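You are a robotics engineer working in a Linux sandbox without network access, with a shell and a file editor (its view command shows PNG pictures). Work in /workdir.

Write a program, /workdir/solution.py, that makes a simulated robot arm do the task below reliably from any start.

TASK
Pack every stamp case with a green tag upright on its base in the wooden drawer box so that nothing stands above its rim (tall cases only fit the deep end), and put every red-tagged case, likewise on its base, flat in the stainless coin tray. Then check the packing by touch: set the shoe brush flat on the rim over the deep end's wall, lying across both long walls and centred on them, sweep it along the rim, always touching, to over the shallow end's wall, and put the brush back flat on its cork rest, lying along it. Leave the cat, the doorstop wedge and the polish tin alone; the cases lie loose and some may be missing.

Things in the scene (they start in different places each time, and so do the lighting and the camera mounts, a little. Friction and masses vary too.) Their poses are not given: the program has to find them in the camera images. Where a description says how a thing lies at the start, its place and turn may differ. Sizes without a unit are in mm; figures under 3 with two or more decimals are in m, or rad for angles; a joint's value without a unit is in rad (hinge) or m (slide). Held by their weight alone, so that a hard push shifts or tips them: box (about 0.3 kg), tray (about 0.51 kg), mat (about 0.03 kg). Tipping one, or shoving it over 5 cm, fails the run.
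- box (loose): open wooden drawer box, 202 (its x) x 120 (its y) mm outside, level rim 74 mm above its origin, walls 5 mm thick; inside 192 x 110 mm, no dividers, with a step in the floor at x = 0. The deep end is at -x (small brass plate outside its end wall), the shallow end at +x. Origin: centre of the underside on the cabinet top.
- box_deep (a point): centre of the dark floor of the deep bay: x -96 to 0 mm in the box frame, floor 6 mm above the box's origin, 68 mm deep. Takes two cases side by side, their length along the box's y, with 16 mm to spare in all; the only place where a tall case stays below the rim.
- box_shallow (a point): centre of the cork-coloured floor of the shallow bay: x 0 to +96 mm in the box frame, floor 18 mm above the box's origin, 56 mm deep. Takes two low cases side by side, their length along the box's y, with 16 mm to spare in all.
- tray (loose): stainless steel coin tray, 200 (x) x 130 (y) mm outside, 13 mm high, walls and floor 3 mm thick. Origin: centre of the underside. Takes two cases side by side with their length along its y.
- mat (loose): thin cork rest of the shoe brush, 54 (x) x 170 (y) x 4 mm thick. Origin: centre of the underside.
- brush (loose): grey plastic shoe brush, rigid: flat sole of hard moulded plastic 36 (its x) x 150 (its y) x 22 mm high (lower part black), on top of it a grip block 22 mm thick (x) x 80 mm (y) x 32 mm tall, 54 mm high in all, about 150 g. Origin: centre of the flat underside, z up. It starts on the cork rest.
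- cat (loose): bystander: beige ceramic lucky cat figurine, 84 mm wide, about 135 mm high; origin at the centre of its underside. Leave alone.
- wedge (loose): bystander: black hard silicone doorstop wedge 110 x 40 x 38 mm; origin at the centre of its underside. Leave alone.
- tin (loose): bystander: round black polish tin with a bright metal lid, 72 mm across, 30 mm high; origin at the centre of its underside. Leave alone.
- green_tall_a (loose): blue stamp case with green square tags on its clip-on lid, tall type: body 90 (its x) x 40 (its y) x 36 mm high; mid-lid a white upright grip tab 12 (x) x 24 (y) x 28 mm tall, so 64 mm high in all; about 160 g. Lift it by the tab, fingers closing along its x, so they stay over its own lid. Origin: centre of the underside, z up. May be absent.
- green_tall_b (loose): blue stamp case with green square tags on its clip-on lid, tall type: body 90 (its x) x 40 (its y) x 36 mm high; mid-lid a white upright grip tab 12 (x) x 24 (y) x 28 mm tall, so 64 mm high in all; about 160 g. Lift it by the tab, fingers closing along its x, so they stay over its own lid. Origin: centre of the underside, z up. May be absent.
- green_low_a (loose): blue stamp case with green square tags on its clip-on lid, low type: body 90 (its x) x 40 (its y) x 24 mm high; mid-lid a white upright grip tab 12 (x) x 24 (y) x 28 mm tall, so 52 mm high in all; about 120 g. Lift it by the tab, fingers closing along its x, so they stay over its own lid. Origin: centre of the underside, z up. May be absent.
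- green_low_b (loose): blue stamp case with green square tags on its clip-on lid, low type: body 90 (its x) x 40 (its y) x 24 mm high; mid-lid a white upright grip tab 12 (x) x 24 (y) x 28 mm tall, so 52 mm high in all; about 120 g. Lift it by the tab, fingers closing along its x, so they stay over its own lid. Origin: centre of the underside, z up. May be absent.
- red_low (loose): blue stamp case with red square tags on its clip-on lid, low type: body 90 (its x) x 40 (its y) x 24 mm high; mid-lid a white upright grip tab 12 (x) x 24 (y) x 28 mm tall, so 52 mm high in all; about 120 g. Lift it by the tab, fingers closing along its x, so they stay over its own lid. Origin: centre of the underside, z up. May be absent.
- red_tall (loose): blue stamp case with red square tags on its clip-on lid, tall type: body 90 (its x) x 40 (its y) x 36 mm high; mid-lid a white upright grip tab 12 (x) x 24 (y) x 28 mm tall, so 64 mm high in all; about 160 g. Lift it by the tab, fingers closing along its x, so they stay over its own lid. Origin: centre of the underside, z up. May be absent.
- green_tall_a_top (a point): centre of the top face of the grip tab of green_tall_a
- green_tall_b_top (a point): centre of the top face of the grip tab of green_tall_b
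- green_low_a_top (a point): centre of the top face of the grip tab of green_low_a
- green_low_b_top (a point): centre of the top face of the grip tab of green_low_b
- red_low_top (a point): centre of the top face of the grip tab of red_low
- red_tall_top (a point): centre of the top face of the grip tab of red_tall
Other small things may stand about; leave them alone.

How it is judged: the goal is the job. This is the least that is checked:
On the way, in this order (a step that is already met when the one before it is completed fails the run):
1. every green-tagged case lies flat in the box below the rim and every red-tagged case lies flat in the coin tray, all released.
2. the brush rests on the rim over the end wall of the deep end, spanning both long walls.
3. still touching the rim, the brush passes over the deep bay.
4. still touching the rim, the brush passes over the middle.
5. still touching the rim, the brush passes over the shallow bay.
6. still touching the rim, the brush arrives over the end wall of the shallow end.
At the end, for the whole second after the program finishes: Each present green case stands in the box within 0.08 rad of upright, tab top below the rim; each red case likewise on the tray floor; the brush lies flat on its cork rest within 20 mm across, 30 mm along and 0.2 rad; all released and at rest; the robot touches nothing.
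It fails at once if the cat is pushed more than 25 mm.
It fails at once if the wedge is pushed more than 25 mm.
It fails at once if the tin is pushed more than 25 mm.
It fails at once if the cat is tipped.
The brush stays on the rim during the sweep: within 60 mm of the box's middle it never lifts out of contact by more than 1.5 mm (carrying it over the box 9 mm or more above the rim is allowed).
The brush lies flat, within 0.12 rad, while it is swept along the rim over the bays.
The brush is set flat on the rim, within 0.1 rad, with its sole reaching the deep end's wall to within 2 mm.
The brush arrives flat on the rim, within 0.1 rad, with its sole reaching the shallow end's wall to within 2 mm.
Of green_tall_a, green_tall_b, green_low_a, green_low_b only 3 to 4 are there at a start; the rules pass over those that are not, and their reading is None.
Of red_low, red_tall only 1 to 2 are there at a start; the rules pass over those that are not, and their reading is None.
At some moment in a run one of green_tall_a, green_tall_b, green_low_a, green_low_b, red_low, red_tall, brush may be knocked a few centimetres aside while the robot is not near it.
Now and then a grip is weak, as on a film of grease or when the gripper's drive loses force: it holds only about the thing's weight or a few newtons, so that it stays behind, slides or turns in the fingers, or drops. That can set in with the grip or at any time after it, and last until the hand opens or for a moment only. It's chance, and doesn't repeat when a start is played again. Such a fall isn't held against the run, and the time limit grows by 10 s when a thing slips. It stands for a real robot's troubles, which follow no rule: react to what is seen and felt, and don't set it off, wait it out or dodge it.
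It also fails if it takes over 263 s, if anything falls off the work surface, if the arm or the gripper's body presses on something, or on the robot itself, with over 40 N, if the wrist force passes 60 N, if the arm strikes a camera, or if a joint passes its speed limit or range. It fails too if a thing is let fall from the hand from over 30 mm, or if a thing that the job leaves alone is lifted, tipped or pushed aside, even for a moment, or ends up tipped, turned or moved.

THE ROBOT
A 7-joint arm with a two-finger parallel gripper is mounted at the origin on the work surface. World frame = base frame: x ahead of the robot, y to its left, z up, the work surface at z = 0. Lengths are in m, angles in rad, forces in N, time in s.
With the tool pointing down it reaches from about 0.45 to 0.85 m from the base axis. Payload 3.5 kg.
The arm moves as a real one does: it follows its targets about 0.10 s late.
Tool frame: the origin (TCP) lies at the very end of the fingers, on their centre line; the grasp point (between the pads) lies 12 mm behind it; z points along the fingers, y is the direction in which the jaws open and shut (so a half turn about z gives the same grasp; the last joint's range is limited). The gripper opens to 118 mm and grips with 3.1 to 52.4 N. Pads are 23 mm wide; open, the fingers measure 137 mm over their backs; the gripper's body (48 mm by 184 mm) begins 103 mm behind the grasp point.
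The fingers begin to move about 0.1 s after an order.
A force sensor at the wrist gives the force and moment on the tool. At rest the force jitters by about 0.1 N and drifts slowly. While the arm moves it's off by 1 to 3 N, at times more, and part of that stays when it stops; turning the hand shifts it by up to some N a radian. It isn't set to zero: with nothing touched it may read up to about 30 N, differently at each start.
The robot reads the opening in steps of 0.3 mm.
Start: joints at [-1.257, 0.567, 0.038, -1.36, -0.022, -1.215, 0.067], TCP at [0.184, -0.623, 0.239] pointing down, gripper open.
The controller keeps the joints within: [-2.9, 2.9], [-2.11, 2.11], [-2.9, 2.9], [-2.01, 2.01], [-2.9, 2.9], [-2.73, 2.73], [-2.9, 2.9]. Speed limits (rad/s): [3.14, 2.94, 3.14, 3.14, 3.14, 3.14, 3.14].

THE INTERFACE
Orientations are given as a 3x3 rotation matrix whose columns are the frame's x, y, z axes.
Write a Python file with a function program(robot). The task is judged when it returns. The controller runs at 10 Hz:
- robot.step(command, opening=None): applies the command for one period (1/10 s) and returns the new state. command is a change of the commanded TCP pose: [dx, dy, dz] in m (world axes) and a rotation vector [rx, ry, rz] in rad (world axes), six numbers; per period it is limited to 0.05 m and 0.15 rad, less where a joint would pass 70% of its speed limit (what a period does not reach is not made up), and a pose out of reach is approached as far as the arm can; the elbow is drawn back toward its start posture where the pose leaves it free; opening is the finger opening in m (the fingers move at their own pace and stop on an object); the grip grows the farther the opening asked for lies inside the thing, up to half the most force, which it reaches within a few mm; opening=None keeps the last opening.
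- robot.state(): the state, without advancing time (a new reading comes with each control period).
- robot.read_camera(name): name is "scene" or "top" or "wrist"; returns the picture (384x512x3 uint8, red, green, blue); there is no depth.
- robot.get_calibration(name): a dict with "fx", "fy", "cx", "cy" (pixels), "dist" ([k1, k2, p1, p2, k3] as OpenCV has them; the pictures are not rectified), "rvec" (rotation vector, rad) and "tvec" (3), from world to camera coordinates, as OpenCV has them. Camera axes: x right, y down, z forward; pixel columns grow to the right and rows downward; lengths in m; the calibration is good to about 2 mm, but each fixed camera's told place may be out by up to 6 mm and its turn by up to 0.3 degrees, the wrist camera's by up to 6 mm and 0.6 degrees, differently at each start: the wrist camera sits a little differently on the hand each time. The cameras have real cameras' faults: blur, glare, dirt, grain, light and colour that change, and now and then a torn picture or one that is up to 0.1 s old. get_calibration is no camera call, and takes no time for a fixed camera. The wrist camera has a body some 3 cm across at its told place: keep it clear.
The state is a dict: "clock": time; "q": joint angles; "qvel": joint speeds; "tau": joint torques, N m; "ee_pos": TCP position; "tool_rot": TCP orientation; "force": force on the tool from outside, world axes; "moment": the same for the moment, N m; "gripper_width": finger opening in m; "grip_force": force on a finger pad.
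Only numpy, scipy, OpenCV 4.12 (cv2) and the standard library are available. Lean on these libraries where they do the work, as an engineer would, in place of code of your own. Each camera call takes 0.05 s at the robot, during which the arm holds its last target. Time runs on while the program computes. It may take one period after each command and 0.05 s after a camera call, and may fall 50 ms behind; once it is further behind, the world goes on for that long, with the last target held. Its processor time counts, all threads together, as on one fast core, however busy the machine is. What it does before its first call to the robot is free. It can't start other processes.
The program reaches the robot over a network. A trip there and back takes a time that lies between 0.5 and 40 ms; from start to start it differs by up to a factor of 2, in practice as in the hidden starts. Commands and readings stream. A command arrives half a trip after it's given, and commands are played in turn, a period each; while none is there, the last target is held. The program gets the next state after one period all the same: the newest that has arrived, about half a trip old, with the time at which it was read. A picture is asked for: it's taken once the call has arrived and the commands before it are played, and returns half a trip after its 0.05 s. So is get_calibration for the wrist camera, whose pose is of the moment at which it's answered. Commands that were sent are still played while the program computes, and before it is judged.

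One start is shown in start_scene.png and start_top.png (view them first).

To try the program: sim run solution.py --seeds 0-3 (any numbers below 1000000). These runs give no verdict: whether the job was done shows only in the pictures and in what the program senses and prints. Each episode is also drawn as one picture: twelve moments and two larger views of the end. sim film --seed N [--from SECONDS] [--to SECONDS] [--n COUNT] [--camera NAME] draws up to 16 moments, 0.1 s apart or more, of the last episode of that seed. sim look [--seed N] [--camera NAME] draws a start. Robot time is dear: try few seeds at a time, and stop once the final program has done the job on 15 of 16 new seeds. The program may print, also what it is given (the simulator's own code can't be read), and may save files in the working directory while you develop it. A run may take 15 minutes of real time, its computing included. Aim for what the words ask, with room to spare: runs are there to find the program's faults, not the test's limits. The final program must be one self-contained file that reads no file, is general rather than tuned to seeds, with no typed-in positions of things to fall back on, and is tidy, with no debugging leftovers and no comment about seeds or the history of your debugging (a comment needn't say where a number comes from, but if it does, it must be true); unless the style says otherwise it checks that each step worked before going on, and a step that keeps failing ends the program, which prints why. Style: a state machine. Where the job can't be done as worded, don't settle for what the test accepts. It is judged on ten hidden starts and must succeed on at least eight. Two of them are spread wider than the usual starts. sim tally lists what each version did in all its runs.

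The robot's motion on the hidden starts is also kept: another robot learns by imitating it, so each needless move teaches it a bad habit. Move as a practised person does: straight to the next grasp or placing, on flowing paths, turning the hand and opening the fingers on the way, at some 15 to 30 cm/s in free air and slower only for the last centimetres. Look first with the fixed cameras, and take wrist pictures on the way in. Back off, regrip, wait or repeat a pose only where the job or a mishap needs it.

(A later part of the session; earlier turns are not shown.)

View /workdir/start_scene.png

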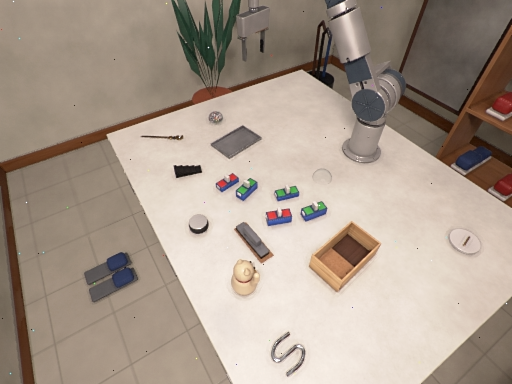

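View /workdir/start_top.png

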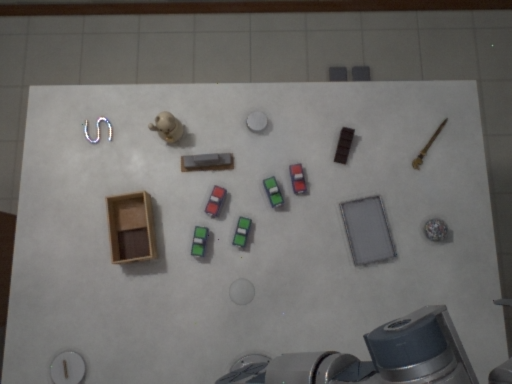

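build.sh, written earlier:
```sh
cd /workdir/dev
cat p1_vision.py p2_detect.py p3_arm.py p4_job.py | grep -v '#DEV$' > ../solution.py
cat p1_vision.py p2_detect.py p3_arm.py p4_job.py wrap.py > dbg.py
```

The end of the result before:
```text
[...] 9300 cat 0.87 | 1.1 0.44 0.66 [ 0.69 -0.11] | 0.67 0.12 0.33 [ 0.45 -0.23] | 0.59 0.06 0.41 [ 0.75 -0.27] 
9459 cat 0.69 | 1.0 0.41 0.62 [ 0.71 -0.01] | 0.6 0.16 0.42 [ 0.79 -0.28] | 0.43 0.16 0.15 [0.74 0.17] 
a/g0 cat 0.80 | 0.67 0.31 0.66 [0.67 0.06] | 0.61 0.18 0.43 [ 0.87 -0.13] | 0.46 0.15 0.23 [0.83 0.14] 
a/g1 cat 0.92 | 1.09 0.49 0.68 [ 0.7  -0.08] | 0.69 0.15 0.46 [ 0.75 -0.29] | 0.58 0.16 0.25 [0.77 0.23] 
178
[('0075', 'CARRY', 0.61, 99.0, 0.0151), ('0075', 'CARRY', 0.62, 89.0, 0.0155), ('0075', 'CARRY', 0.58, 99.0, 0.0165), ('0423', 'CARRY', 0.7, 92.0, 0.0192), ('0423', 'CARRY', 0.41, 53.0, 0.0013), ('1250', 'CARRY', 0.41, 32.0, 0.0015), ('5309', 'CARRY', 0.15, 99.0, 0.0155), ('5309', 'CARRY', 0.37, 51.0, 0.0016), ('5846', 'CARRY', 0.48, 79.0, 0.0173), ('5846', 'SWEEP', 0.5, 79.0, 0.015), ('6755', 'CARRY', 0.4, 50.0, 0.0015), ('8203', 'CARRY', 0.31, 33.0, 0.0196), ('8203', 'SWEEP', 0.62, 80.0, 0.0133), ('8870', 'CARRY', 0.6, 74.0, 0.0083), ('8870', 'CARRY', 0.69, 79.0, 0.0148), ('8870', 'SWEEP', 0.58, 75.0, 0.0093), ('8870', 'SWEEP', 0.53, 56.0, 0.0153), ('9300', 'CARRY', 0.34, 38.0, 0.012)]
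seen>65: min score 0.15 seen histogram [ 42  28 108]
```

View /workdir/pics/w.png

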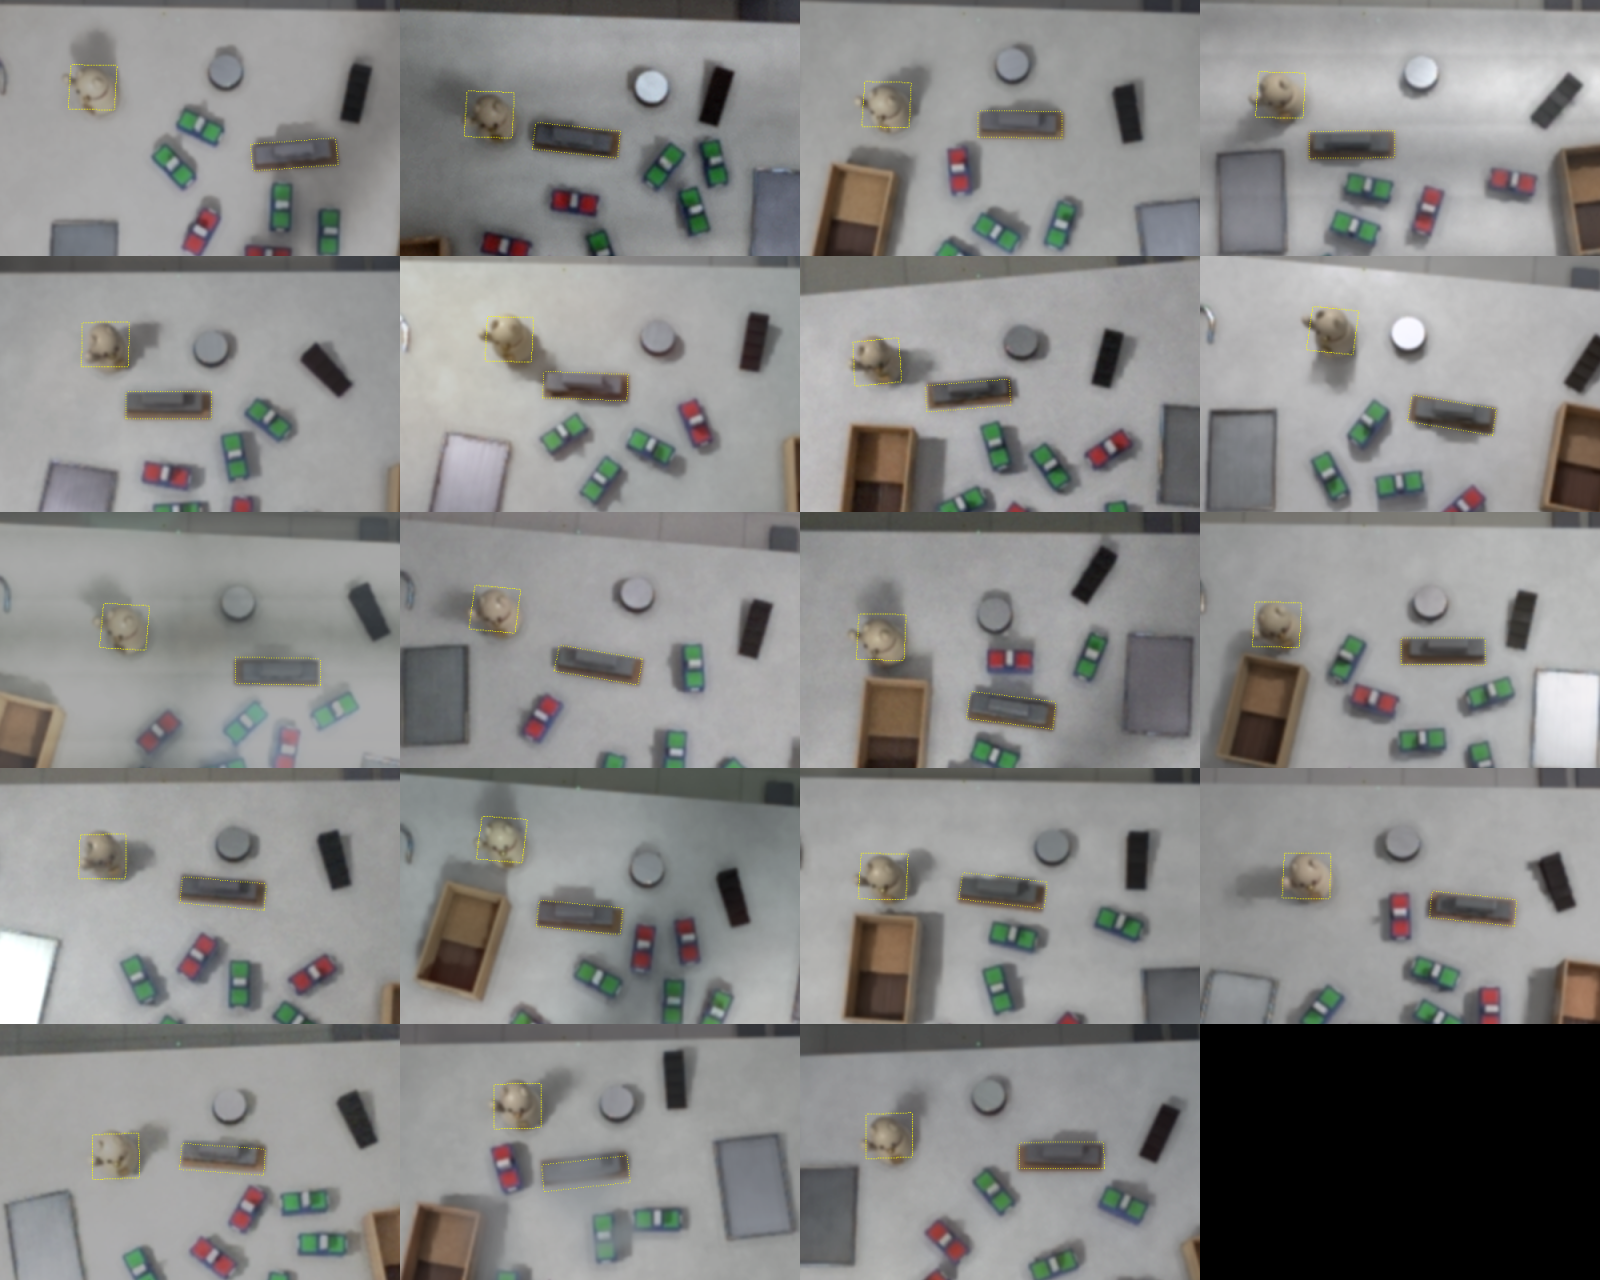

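```bash
cd /workdir && sh dev/build.sh && wc -l solution.py dev/p*.py && cat dev/p4_job.py
```

```bash
cd /workdir && cat dev/p3_arm.py dev/p2_detect.py
```

```bash
cd /workdir && cat dev/p1_vision.py; cat dev/build.sh; sim tally
```

```text
  1609 solution.py
   387 dev/p1_vision.py
   266 dev/p2_detect.py
   181 dev/p3_arm.py
   792 dev/p4_job.py
  3235 total


# --------------------------------------------------------------------------
# The job
# --------------------------------------------------------------------------

RIM, DEEP_FLOOR, SHALLOW_FLOOR, TRAY_FLOOR, MAT_TOP = 0.074, 0.006, 0.018, 0.003, 0.004
BAYS = {"tall": (-0.096, 0.0, DEEP_FLOOR), "low": (-0.002, 0.096, SHALLOW_FLOOR)}
TRAY_BAY = (-0.097, 0.097, TRAY_FLOOR)
MOST, LEAST = {"green": 4, "red": 2}, {"green": 3, "red": 1}
SWEEP_END = 0.094               # brush centre from the box's middle when it covers an end wall
CLEAR = RIM + 0.011             # what passes above this height misses all but the cat
HOVER = 0.093                   # height of the load's base, or about that of the fingertips, for a look
RUN_IN = 0.018                  # straight stretch that takes up the joints' stiction before a tight fit
CAT_HEIGHT, CAT_RADIUS = 0.135, 0.07
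JAWS = np.array([[0.0, 1, 0], [1, 0, 0], [0, 0, -1]])   # tool in a thing's frame, closing along its x
UP = np.array([0.0, 0, 1])
TRIES = 5
MISSING = "it cannot be found"
HEMMED_IN = "the fingers cannot get round it"
OBSTRUCTED = "it met something on the way down"


class State(enum.Enum):
    SURVEY = enum.auto()
    CHOOSE = enum.auto()
    APPROACH = enum.auto()
    GRASP = enum.auto()
    CARRY = enum.auto()
    SET_DOWN = enum.auto()
    RELEASE = enum.auto()
    SWEEP = enum.auto()
    SEARCH = enum.auto()
    FINISH = enum.auto()
    DONE = enum.auto()


class GiveUp(Exception):
    pass


@dataclass(eq=False)
class Thing:
    """A case, or the brush if it has no colour."""
    pose: np.ndarray
    colour: str = None
    size: str = None
    placed: bool = False
    lost: bool = False
    boxed: bool = False             # it has fallen into the box
    confirmed: bool = False         # the wrist camera has seen it
    views: tuple = ()               # the pictures it was found in, if it lies anyhow
    grasp: np.ndarray = None        # the tool's pose in its frame
    thickness: float = None         # between the fingers

    def __str__(self):
        return f"{self.size} {self.colour} case" if self.colour else "brush"

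    @property
    def shape(self):
        return CASES[self.colour, self.size] if self.colour else BRUSH

    @property
    def toppled(self):
        return tilt_of(self.pose) > 1.0

    def plan_grasp(self):
        """Take the tab or grip block from its top; from its side if toppled; the body if that lies on it."""
        root, sizes = (LID[self.size] * MM, (0.012, 0.024)) if self.colour else (0.024, (0.022, 0.08))
        across, tool = 0, self.pose @ pose((0, 0, root + 0.005), JAWS)
        if self.toppled:
            across, height = np.abs(self.pose[2, :2]).argmin(), root + 0.02
            if tilt_of(self.pose) > 2.0:
                sizes, height = (0.09, 0.04) if self.colour else (0.036, None), root / 2 - 0.004
                across = 1 if self.colour and abs(self.pose[2, 1]) < 0.5 else 0
            jaws = self.pose[:3, across]
            outwards = np.cross(jaws, UP) / np.linalg.norm(jaws[:2])
            outwards *= np.copysign(1, outwards @ self.pose[:3, 2])
            # Leaning towards the handle leaves less to lean later, as far as the wrist has room.
            radius = np.linalg.norm(self.pose[:2, 3])
            inwards = max(-outwards @ self.pose[:3, 3] / radius, 1e-3)
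            lean = np.clip((radius - INNER_REACH - 0.05 * inwards) / WRIST_LENGTH / inwards, 0, 0.45)
            fingers = -UP - (0 if self.boxed else lean) * outwards
            fingers -= jaws * (fingers @ jaws)
            fingers /= np.linalg.norm(fingers)
            tips = apply(self.pose, (0, 0, height)) + 0.007 * fingers
            tips[2] = max(tips[2], 0.011 + (sizes[across] / 2 + 0.022) * abs(jaws[2]))
            tool = pose(tips, np.c_[np.cross(jaws, fingers), jaws, fingers])
            tool = min(tool, tool @ HALF_TURN, key=lambda T: abs(wrist_turn(T)))
        self.grasp, self.thickness = inverse(self.pose) @ reachable(tool, 0.42), sizes[across]

    def seat(self, tool):
        """Note the grasp made at this tool pose; the pads have turned the thing square to them."""
        self.grasp = inverse(self.pose) @ tool
        jaws = self.grasp[:3, 1]
        self.grasp[:3, :3] = turn(np.cross(jaws, jaws.round())) @ self.grasp[:3, :3]


class Job:
    """Each state is the method of the same name, which returns the next state."""

    def __init__(self, robot):
        self.arm = Arm(robot)
        self.failures = Counter()
        self.box = self.tray = self.mat = self.cat = self.brush = None
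        self.cases = []
        self.spots = []             # where the cases stood at the start
        self.thing = None           # what is being fetched or carried
        self.held = False
        self.origin = None          # where it was lifted from
        self.doubt = 0.0            # how much lower than believed it may hang in the fingers
        self.goal = None            # where it is to stand
        self.parking = False        # that is a free spot, not its destination
        self.checked = False        # the fixed cameras have seen no case left out
        self.swept = False

    def run(self):
        state = State.SURVEY
        while state is not State.DONE:
            state = getattr(self, state.name.lower())()

    def retry(self, reason, state):
        """Go on with state after a step has failed, unless it keeps failing."""
        message = f"{self.thing}: {reason}" if self.thing else reason
        self.failures[self.thing, reason] += 1
        if self.failures[self.thing, reason] >= TRIES:
            raise GiveUp(f"{message} ({TRIES} times)")
        print(f"{self.arm.robot.state()['clock']:.1f} s, {message}")
        return state

    # ---- states ------------------------------------------------------------

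    def survey(self):
        """Find everything with the fixed cameras."""
        views = self.arm.fixed_views(frames=3)
        box = find_box(views)
        tray, mat, cat = (find(views, box.pose) for find in (find_tray, find_mat, find_cat))
        found = {colour: find_cases(views, colour, box.pose)[:most] for colour, most in MOST.items()}
        print("DBG survey", [round(f.score, 2) for f in (box, tray, mat, cat)], [(s, round(f.score, 2)) for c in found for f, s in found[c]]) #DEV
        if min(box.score, tray.score) < 0.25 or mat.score < 0.15 or not found["green"]:
            return self.retry("the fixed cameras do not show everything", State.SURVEY)
        if not any(self.arm.calibrate() for _ in range(3)):
            print("The fingers do not show clearly; using the wrist camera as told.")
        self.box, self.tray, self.mat = box.pose, tray.pose, mat.pose
        self.cat = cat.pose if cat.score > 0.2 else None
        self.brush = Thing(raised(self.mat, MAT_TOP), confirmed=True)
        self.cases = [Thing(result.pose, colour, size) for colour in found for result, size in found[colour]]
        self.spots = [case.pose[:3, 3] for case in self.cases]
        return State.CHOOSE

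    def choose(self):
        """The nearest case not yet in its place, but those in the way first and those hemmed in last."""
        waiting = [case for case in self.cases if not case.placed]
        if waiting:
            self.thing = min(waiting, key=lambda case: (not self.in_the_way(case), self.failures[case, HEMMED_IN],
                                                        gap(case.pose, self.arm.target)))
        elif not (self.swept and self.brush.placed):
            self.thing = self.brush
        else:
            return State.FINISH
        return State.SEARCH if self.thing.lost else State.APPROACH

    def approach(self):
        """Move over the thing and measure it with the wrist camera."""
        arm, thing = self.arm, self.thing
        thing.plan_grasp()
        if not thing.toppled:
            thing.pose = self.best_way_round(thing)
            thing.plan_grasp()
        if not self.travel(self.hover(thing), thing.thickness + (0.026 if thing.thickness < 0.03 else 0.009)):
            return self.retry("the way to it is blocked", State.APPROACH)
        if not any(self.measure(thing, arm.look()[0], last) for last in (False, True)):
            return self.retry("it is not where it was", State.SEARCH)
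        if self.sweeping() and not self.checked:
            self.checked = self.cases_in_place()
            if not self.checked:
                return self.retry("a case is out of place", State.CHOOSE)
        thing.plan_grasp()
        correction = inverse(arm.target) @ self.hover(thing)
        if np.linalg.norm(correction[:3, 3]) > 0.05 or np.linalg.norm(rotvec(correction[:3, :3])) > 0.8:
            return self.retry("it has moved", State.APPROACH)
        return State.GRASP

    def grasp(self):
        """Lower the fingers round the tab or grip block and close them."""
        arm, thing = self.arm, self.thing
        tool = thing.pose @ thing.grasp
        align = max(0.008, (tool[:3, 3] - arm.target[:3, 3]) @ tool[:3, 2] - 0.034)
        # Round a thing that lies anyhow the fingers may meet something, so they feel their way.
        feel = max(0.032, RIM + 0.008 - tool[2, 3])
        stages = [(backed_off(tool, feel), 0.1), (tool, 0.016)] if thing.views else [(tool, 0.17)]
        if not all(arm.follow(descent(arm.target, end, tool[:3, 2], align), speed, limit=6 if thing.views else 8)
                   and arm.settle(0.0035) for end, speed in stages):
            self.back_out()
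            thing.lost = True
            return self.retry(HEMMED_IN, State.CHOOSE)
        for _ in range(6):
            arm.step(opening=0.0)
            if arm.grip > 15 or arm.width < thing.thickness + 0.0005:
                break
        print("DBG grasp", (inverse(tool) @ arm.tool)[:3, 3].round(4), round(arm.width, 4), round(arm.grip, 1)) #DEV
        if abs(arm.width - thing.thickness) > 0.004:
            self.let_go()
            self.back_out()
            return self.retry("the grasp missed", State.SEARCH)
        thing.seat(raised(tool, arm.tool[2, 3] - tool[2, 3]))
        leaning = -tool[2, 2] < np.cos(0.05) or thing is self.brush and gap(thing.pose, self.mat) > 0.015
        self.held, self.origin, self.doubt = True, thing.pose, 0.005 if thing.views or leaning else 0.0
        thing.placed, thing.views = False, ()
        if thing.colour == "green":
            self.swept = False
        return State.CARRY

    def carry(self):
        """Take the thing over its place, and measure that and how it sits in the hand."""
        arm, thing = self.arm, self.thing
        self.parking = self.askew() or self.crowded(thing)
        self.goal = self.resting_place() if self.parking else self.facing(thing, arm.target @ inverse(thing.grasp))
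        hover = raised(self.goal, HOVER - thing.shape.lowest(self.goal)) @ thing.grasp
        if not self.travel(hover, run_in=RUN_IN if thing.colour == "green" and not self.parking else 0.0):
            return self.retry("the way is blocked", State.CARRY) if self.holding() else self.dropped()
        if self.parking:
            return State.SET_DOWN
        for _ in range(2):
            view, tool = arm.look()
            if self.measure_in_hand(view, tool) or not self.holding():
                break
        if not self.holding():
            return self.dropped()
        if self.askew():
            return self.retry("it has turned in the fingers", State.CARRY)
        thing.pose = tool @ inverse(thing.grasp)
        self.measure_destination(view)
        self.goal = self.facing(thing, thing.pose)
        if self.crowded(thing) or gap(self.goal, thing.pose) > 0.04:
            return self.retry("a case has been knocked out of its place", State.CARRY)
        return State.SET_DOWN

    def set_down(self):
        """Lower the thing until it is felt to stand.

        The arm is very stiff, so for the last centimetre the grip is eased to some 5 N:
        the thing then slides in the fingers rather than being pressed hard on its floor.
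        """
        arm, thing, creep = self.arm, self.thing, 0.0009
        standing, free = reachable(self.goal @ thing.grasp, 0.405), arm.force
        path = descent(arm.target, raised(standing, 0.0003 + self.doubt), -UP, 0.014)

        def eased():
            return thing.thickness - 0.00015 if arm.target[2, 3] < standing[2, 3] + 0.013 + self.doubt else None

        speed = 0.025 if self.failures[thing, OBSTRUCTED] else 0.14
        if arm.follow(path, speed, creep / PERIOD, limit=8, stop=lambda: not self.holding(), opening=eased):
            while arm.force[2] - free[2] < 2.0 and arm.target[2, 3] > standing[2, 3] - 0.004 - self.doubt:
                arm.step(raised(arm.target, -creep))
        if not self.holding():
            return self.dropped()
        print("DBG down", (inverse(standing) @ arm.tool)[:3, 3].round(4), (arm.force - free).round(1)) #DEV
        if arm.tool[2, 3] > standing[2, 3] + 0.009 + self.doubt:
            arm.step(opening=0.0)
            self.back_out()
            return self.retry(OBSTRUCTED, State.CARRY)
        return State.SWEEP if self.sweeping() and not self.parking else State.RELEASE

    def release(self):
        """Open the fingers and see that the thing stands where it should."""
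        arm, thing = self.arm, self.thing
        thing.pose = arm.tool @ inverse(thing.grasp)
        self.let_go()
        if self.parking:
            self.back_out()
            thing.lost = self.askew()
            return self.retry("it has been put down for the moment", State.CHOOSE)
        for _ in range(2):
            result = fit([arm.look()[0]], thing.shape, thing.pose, sliding(0.005, 0.05),
                         (0.003, 0.003, 0.001, 0.015, 0.015, 0.03), self.surroundings(thing))
            print("DBG release", round(result.score, 2), (inverse(self.goal) @ result.pose)[:3, 3].round(4), rotvec((inverse(self.goal) @ result.pose)[:3, :3]).round(3)) #DEV
            if result.score > 0.22 and self.in_place(thing, result.pose):
                thing.pose, thing.placed = result.pose, True
                return State.CHOOSE
        self.back_out()
        return self.retry("it does not stand as it should", State.SEARCH)

    def sweep(self):
        """Slide the brush along the rim.

        The arm is far too stiff to press lightly, so the grip is eased until it only
        guides the brush, which then rides on the rim under its own weight.
        """
        arm, brush = self.arm, self.brush
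        opening = brush.thickness + 0.00001

        def light_grip():
            nonlocal opening
            opening += np.clip((arm.grip - 0.3) * 1.5e-5, -2e-5, 2e-4)
            return opening

        arm.step(raised(arm.target, 0.001), opening)
        for period in range(12):
            if arm.grip < 1.5:
                break
            arm.step(opening=light_grip() if period > 1 else None)
< truncated lines 309-544 >
...t up with a load, else the way the fingers came."""
        arm = self.arm
        distance = max(0.03, HOVER + self.hang(arm.target) - arm.target[2, 3])
        goal = raised(arm.target, distance) if self.held else backed_off(arm.target, distance)
        arm.follow(line(arm.target, goal), 0.2, limit=np.inf)

    def let_go(self):
        arm, opening = self.arm, self.thing.thickness + 0.02
        arm.step(raised(arm.target, 0.001), opening)
        for _ in range(6):
            if arm.width > self.thing.thickness + 0.004:
                break
            arm.step()
        self.held = False

    def dropped(self):
        thing, self.held = self.thing, False
        if gap(self.arm.tool, self.origin) < 0.025 and tilt_of(self.origin) < 0.01:
            thing.pose = self.origin
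            return self.retry("it stayed behind", State.APPROACH)
        thing.pose, thing.lost = self.arm.tool @ inverse(thing.grasp), True
        return self.retry("it fell from the fingers", State.SEARCH)

    # ---- measuring ---------------------------------------------------------

    def surroundings(self, thing):
        """Known things near the hand that may hide a part of this one (None: of the box, tray or rest)."""
        near = [(other.shape, other.pose) for other in (*self.cases, self.brush)
                if other is not thing and gap(other.pose, self.arm.target) < 0.2 and not other.lost]
        return near if thing is None else [(BOX, self.box), *near]

    def measure(self, thing, view, last):
        """Update the pose of the thing under the hand, even if it has been knocked aside."""
        others = self.surroundings(thing)
        if thing.views:
            result = refine([*thing.views, view], thing.shape, thing.pose, others)
            print("DBG measure6", round(result.score, 2), (inverse(thing.pose) @ result.pose)[:3, 3].round(4)) #DEV
            if result.score > 0.3:
                thing.pose = result.pose
            return result.score > 0.3
        return self.measure_brush(view, others) if thing is self.brush else self.measure_case(view, others, last)

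    def measure_case(self, view, others, last):
        """Also tells tall from low. A close call asks for another picture, unless this is the last."""
        case = self.thing
        centre = case.pose[:2, 3]
        candidates = case_candidates(Plan(centre - 0.135, centre + 0.135, 0.003), [view], case.colour, 4, False)
        rivals = [other.pose for other in self.cases if other is not case and other.colour == case.colour]
        for T in sorted(candidates, key=lambda T: gap(T, case.pose)):
            if gap(T, case.pose) > 0.09 or any(share_a_tag(T, rival) for rival in rivals):
                continue
            T = self.levelled(case, T)
            fits = {size: fit([view], CASES[case.colour, size], T, sliding(0.008, 0.14), others=others)
                    for size in ([case.size] if case.confirmed else LID)}
            # A tall case taken for a low one would be struck by the fingers, so doubt counts for tall.
            lead = np.inf if case.confirmed else fits["tall"].score + 0.035 - fits["low"].score
            size = case.size if case.confirmed else "tall" if lead > 0 else "low"
            print("DBG measure", case, {s: round(f.score, 2) for s, f in fits.items()}, (inverse(case.pose) @ fits[size].pose)[:2, 3].round(4)) #DEV
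            if fits[size].score > 0.36:
                if abs(lead) < 0.05 and not last:
                    return False
                case.pose, case.size, case.confirmed = fits[size].pose, size, True
                return True
        return False

    def measure_brush(self, view, others):
        """A knocked brush may lean on the edge of its rest; closing the fingers sets it level."""
        brush, sole = self.brush, pose((0, 0, 0.022))
        centre, z = brush.pose[:2, 3], self.floor_under(brush, brush.pose)
        fits = []
        for T in (flat(*centre, z, yaw_of(brush.pose)),
                  *brush_candidates(Plan(centre - 0.2, centre + 0.2, 0.005), [view], z, 2)):
            T = fit([view], BRUSH, T, sliding(0.016, 0.12), others=others).pose
            result = fit([view], BRUSH, T, (0, 0, 0, 0, 0.2, 0), (0.003, 0.003, 0, 0, 0.05, 0.03), others, sole)
            fits.append(vetted(result, [view], BRUSH, others))
        result = max(fits, key=lambda f: f.score - 0.7 * gap(f.pose, brush.pose))
        print("DBG brush", [(round(f.score, 2), round(gap(f.pose, brush.pose), 3)) for f in fits], round(tilt_of(result.pose), 2)) #DEV
        if result.score < 0.27:
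            return False
        brush.pose = self.levelled(brush, result.pose @ sole)
        if not self.checked:
            mat = max((fit([view], MAT, T, sliding(0.02, 0.12), others=[*others, (BRUSH, result.pose)])
                       for T in (self.mat, raised(brush.pose, -brush.pose[2, 3]))), key=lambda f: f.evidence)
            print("DBG mat", round(mat.score, 2), (inverse(self.mat) @ mat.pose)[:2, 3].round(4)) #DEV
            if mat.score > 0.3:
                self.mat = mat.pose
        return True

    def measure_in_hand(self, view, tool):
        """Between flat pads a thing can only slide, or turn about the jaws' axis."""
        thing = self.thing
        believed, pads = tool @ inverse(thing.grasp), backed_off(thing.grasp, 0.012)
        firm = fit([view], thing.shape, believed, (0.012, 0, 0, 0, 0, 0), (0.003, 0.0007, 0, 0, 0, 0), pivot=pads)
        loose = fit([view], thing.shape, believed, (0.012, 0, 0.014, 0, 0.55, 0), (0.003, 0.0007, 0.004, 0, 0.1, 0),
                    pivot=pads)
        change = inverse(believed @ pads) @ loose.pose @ pads
        slipped = loose.score > firm.score + 0.03 and (abs(change[2, 3]) > 0.004 or tilt_of(change) > 0.08)
        result = loose if slipped else firm
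        print("DBG hand", round(firm.score, 2), (inverse(believed) @ firm.pose)[:2, 3].round(4), round(loose.score, 2), change[:3, 3].round(4), round(tilt_of(change), 2), "SLIPPED" * int(slipped)) #DEV
        if slipped or result.score < 0.3:
            self.doubt = 0.005
        if result.score > 0.3:
            thing.grasp = inverse(result.pose) @ tool
        return result.score > 0.3

    def measure_destination(self, view):
        """Update the pose of the box, tray or cork rest that the thing in the hand is going to."""
        colour = self.thing.colour
        name, shape = (("tray", TRAY) if colour == "red" else
                       ("box", BOX) if colour or self.sweeping() else ("mat", MAT))
        known = getattr(self, name)
        result = fit([view], shape, known, sliding(0.018, 0.05), (0.005, 0.005, 0.002, 0, 0, 0.03),
                     self.surroundings(None))
        print("DBG", name, round(result.score, 2), (inverse(known) @ result.pose)[:3, 3].round(4), round(yaw_of(inverse(known) @ result.pose), 3)) #DEV
        if result.score > 0.25:
            setattr(self, name, flat(*result.pose[:2, 3], 0, yaw_of(result.pose)))
        for case in self.cases:
            if case.placed and gap(case.pose, known) < 0.11 and name != "mat":
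                self.measure_placed(case, view)

    def measure_placed(self, case, view):
        """A case may be knocked after it has been placed. One that is mostly hidden is taken on trust."""
        others = self.surroundings(case)
        result = fit([view], case.shape, case.pose, sliding(0.02, 0.15), others=others)
        print("DBG placed", round(result.score, 2), round(result.seen), round(gap(result.pose, case.pose), 4)) #DEV
        if result.score > 0.4 and result.seen > 30:
            case.pose, case.placed = result.pose, self.in_place(case, result.pose)
        elif result.score < 0.28 and result.seen > 65:
            case.placed, case.lost = False, True

    def review(self, view):
        """After a fall, measure again the box and the other cases in sight. Returns the cases that were seen."""
        box = fit([view], BOX, self.box, sliding(0.025, 0.15))
        if box.score > 0.38 and box.seen > 50:
            for case in self.cases:
                if case.placed and case.colour == "green":
                    case.pose = box.pose @ inverse(self.box) @ case.pose
            self.box = box.pose
        seen = []
        for case in self.cases:
            if case is not self.thing and not case.lost:
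                others = [(BOX, self.box)]
                result = vetted(fit([view], case.shape, case.pose, sliding(0.03, 0.3), others=others),
                                [view], case.shape, others)
                if result.score > 0.45 and result.seen > 40:
                    case.pose = result.pose
                    seen.append(case)
        for case in seen:
            case.placed = case.placed and self.in_place(case, case.pose)
        return seen

    def sightings(self, view):
        """Pixels near which the lost thing may show; for a case, its colours where no other case is."""
        thing, seen = self.thing, self.review(view)
        expected = view.project(np.r_[thing.pose[:2, 3], 0.03])
        if thing is self.brush:
            plan = Plan(thing.pose[:2, 3] - 0.22, thing.pose[:2, 3] + 0.22, 0.005)
            return [view.project(T[:3, 3] + 0.025 * UP) for T in brush_candidates(plan, [view], 0.0, 2)] + [expected]
        mask = (np.maximum(tint(view.image, "blue"), tint(view.image, thing.colour)) > 0.6).astype(np.uint8)
        for case in seen:
            body = view.project(apply(case.pose, case.shape.corners[:8] * 1.08))
            cv2.fillConvexPoly(mask, cv2.convexHull(body.astype(np.int32)), 0)
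        mask = cv2.morphologyEx(mask, cv2.MORPH_OPEN, np.ones((4, 4)))
        mask = cv2.morphologyEx(mask, cv2.MORPH_CLOSE, np.ones((15, 15)))
        _, _, stats, centres = cv2.connectedComponentsWithStats(mask)
        blobs = [centre for centre, area in zip(centres[1:], stats[1:, cv2.CC_STAT_AREA]) if area > 250]
        return sorted(blobs, key=lambda centre: np.linalg.norm(centre - expected))[:2]

    def plausible(self, fits, least):
        """The fits, best first, that are good enough, are not of another case and lie above the floor."""
        thing, shallow_bay = self.thing, self.box @ flat(0.06, 0)
        taken = [case.pose[:3, 3] for case in self.cases if case is not thing and not case.lost]

        def possible(T):
            floor = SHALLOW_FLOOR if over(T, shallow_bay, 0.04, 0.055) else 0.0
            return (thing.shape.lowest(T) > floor - 0.008
                    and all(np.linalg.norm(T[:3, 3] - place) > 0.022 for place in taken))

        return sorted((f for f in fits if f.score > least and possible(f.pose)), key=lambda f: -f.evidence)

    def stands(self, T):
        """Whether the thing, at this pose, stands level on a floor."""
        return tilt_of(T) < 0.13 and abs(T[2, 3] - self.floor_under(self.thing, T)) < 0.008

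    def find(self):
        """Find the thing in the wrist camera. Unless it plainly stands upright, that takes a second picture."""
        arm, thing = self.arm, self.thing
        views = [arm.look()[0]]
        pixels = self.sightings(views[0])
        others, floor = self.surroundings(thing), self.floor_under(thing, thing.pose)
        fits = self.plausible(locate(views[0], thing.shape, pixels, UPRIGHT, [floor], others), 0.28)
        print("DBG find", np.round(pixels).tolist(), [(round(f.score, 2), round(f.seen), f.pose[:3, 3].round(3), round(tilt_of(f.pose), 2)) for f in fits[:1]]) #DEV
        if not (fits and fits[0].score > 0.48 and self.stands(fits[0].pose)):
            fits += locate(views[0], thing.shape, pixels[:2], UPRIGHT, [0.04, RIM], others)
            fits += locate(views[0], thing.shape, pixels[:1], FALLEN, [0.003, 0.035], others)
            fits = self.plausible(fits, 0.28)
            if not fits:
                return False
            twist = wrist_turn(arm.target)
            self.travel(self.lookout(fits[0].pose, 0.135, twist - np.copysign(1.6, twist)))
            views.append(arm.look()[0])
            fits += locate(views[1], thing.shape, [views[1].project(apply(fits[0].pose, thing.shape.blocks[0].mean(0)))],
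                           FALLEN, [max(0.0, thing.shape.lowest(fits[0].pose))], others)
            fits = self.plausible([refine(views, thing.shape, f.pose, others) for f in fits], 0.34)
            print("DBG find2", [(round(f.score, 2), round(f.seen), f.pose[:3, 3].round(3), f.pose[2, :3].round(2)) for f in fits[:1] + [g for g in fits if g.pose[:3, 2] @ fits[0].pose[:3, 2] < 0.9][:1]]) #DEV
            if not fits:
                return False
        thing.pose, thing.views = fits[0].pose, tuple(views)
        if self.stands(thing.pose):
            thing.pose = fit(views, thing.shape, self.levelled(thing, thing.pose), sliding(0.005, 0.03), others=others).pose
            thing.views = ()
        return True

    def strays(self, views, colour):
        """Upright cases that the fixed cameras show and that are not accounted for."""
        def known(T):
            return (over(T, self.box, 0.115, 0.075)
                    or any(share_a_tag(T, case.pose) for case in self.cases if not case.lost))

        return [(result, size) for result, size in find_cases(views, colour, self.box, known)
                if result.score > 0.42 and not known(result.pose)]

    def find_from_afar(self, thing):
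        """Let the fixed cameras say where to look next."""
        views = self.arm.fixed_views()
        if thing is self.brush:
            fits = [vetted(fit([view], BRUSH, T, sliding(0.015, 0.1)), [view], BRUSH, ())
                    for T in brush_candidates(Plan(*WORKSPACE, 0.005), views, 0.0, 8, even_out=True) for view in views]
        else:
            fits = [result for result, _ in self.strays(views, thing.colour)]
        for result in sorted(fits, key=lambda f: -f.score)[:1]:
            if result.score > 0.38:
                thing.pose = result.pose

    def cases_in_place(self):
        """Check with the fixed cameras that no case has been overlooked, or knocked from its place."""
        views = self.arm.fixed_views()
        for colour, most in MOST.items():
            for result, size in self.strays(views, colour):
                same = [case for case in self.cases if case.colour == colour]
                nearest = min(same, key=lambda case: gap(case.pose, result.pose), default=None)
                if nearest and gap(nearest.pose, result.pose) < 0.12 and all(
                        fit([view], nearest.shape, nearest.pose, sliding(0.012, 0.1)).score < 0.4 for view in views):
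                    nearest.pose, nearest.placed = result.pose, False
                elif len(same) < most:
                    self.cases.append(Thing(result.pose, colour, size))
        return all(case.placed for case in self.cases)


def program(robot):
    try:
        Job(robot).run()
        print("Done: cases packed, rim swept, brush back on its rest.")
    except GiveUp as reason:
        print(f"Stopped, {reason}.")
```

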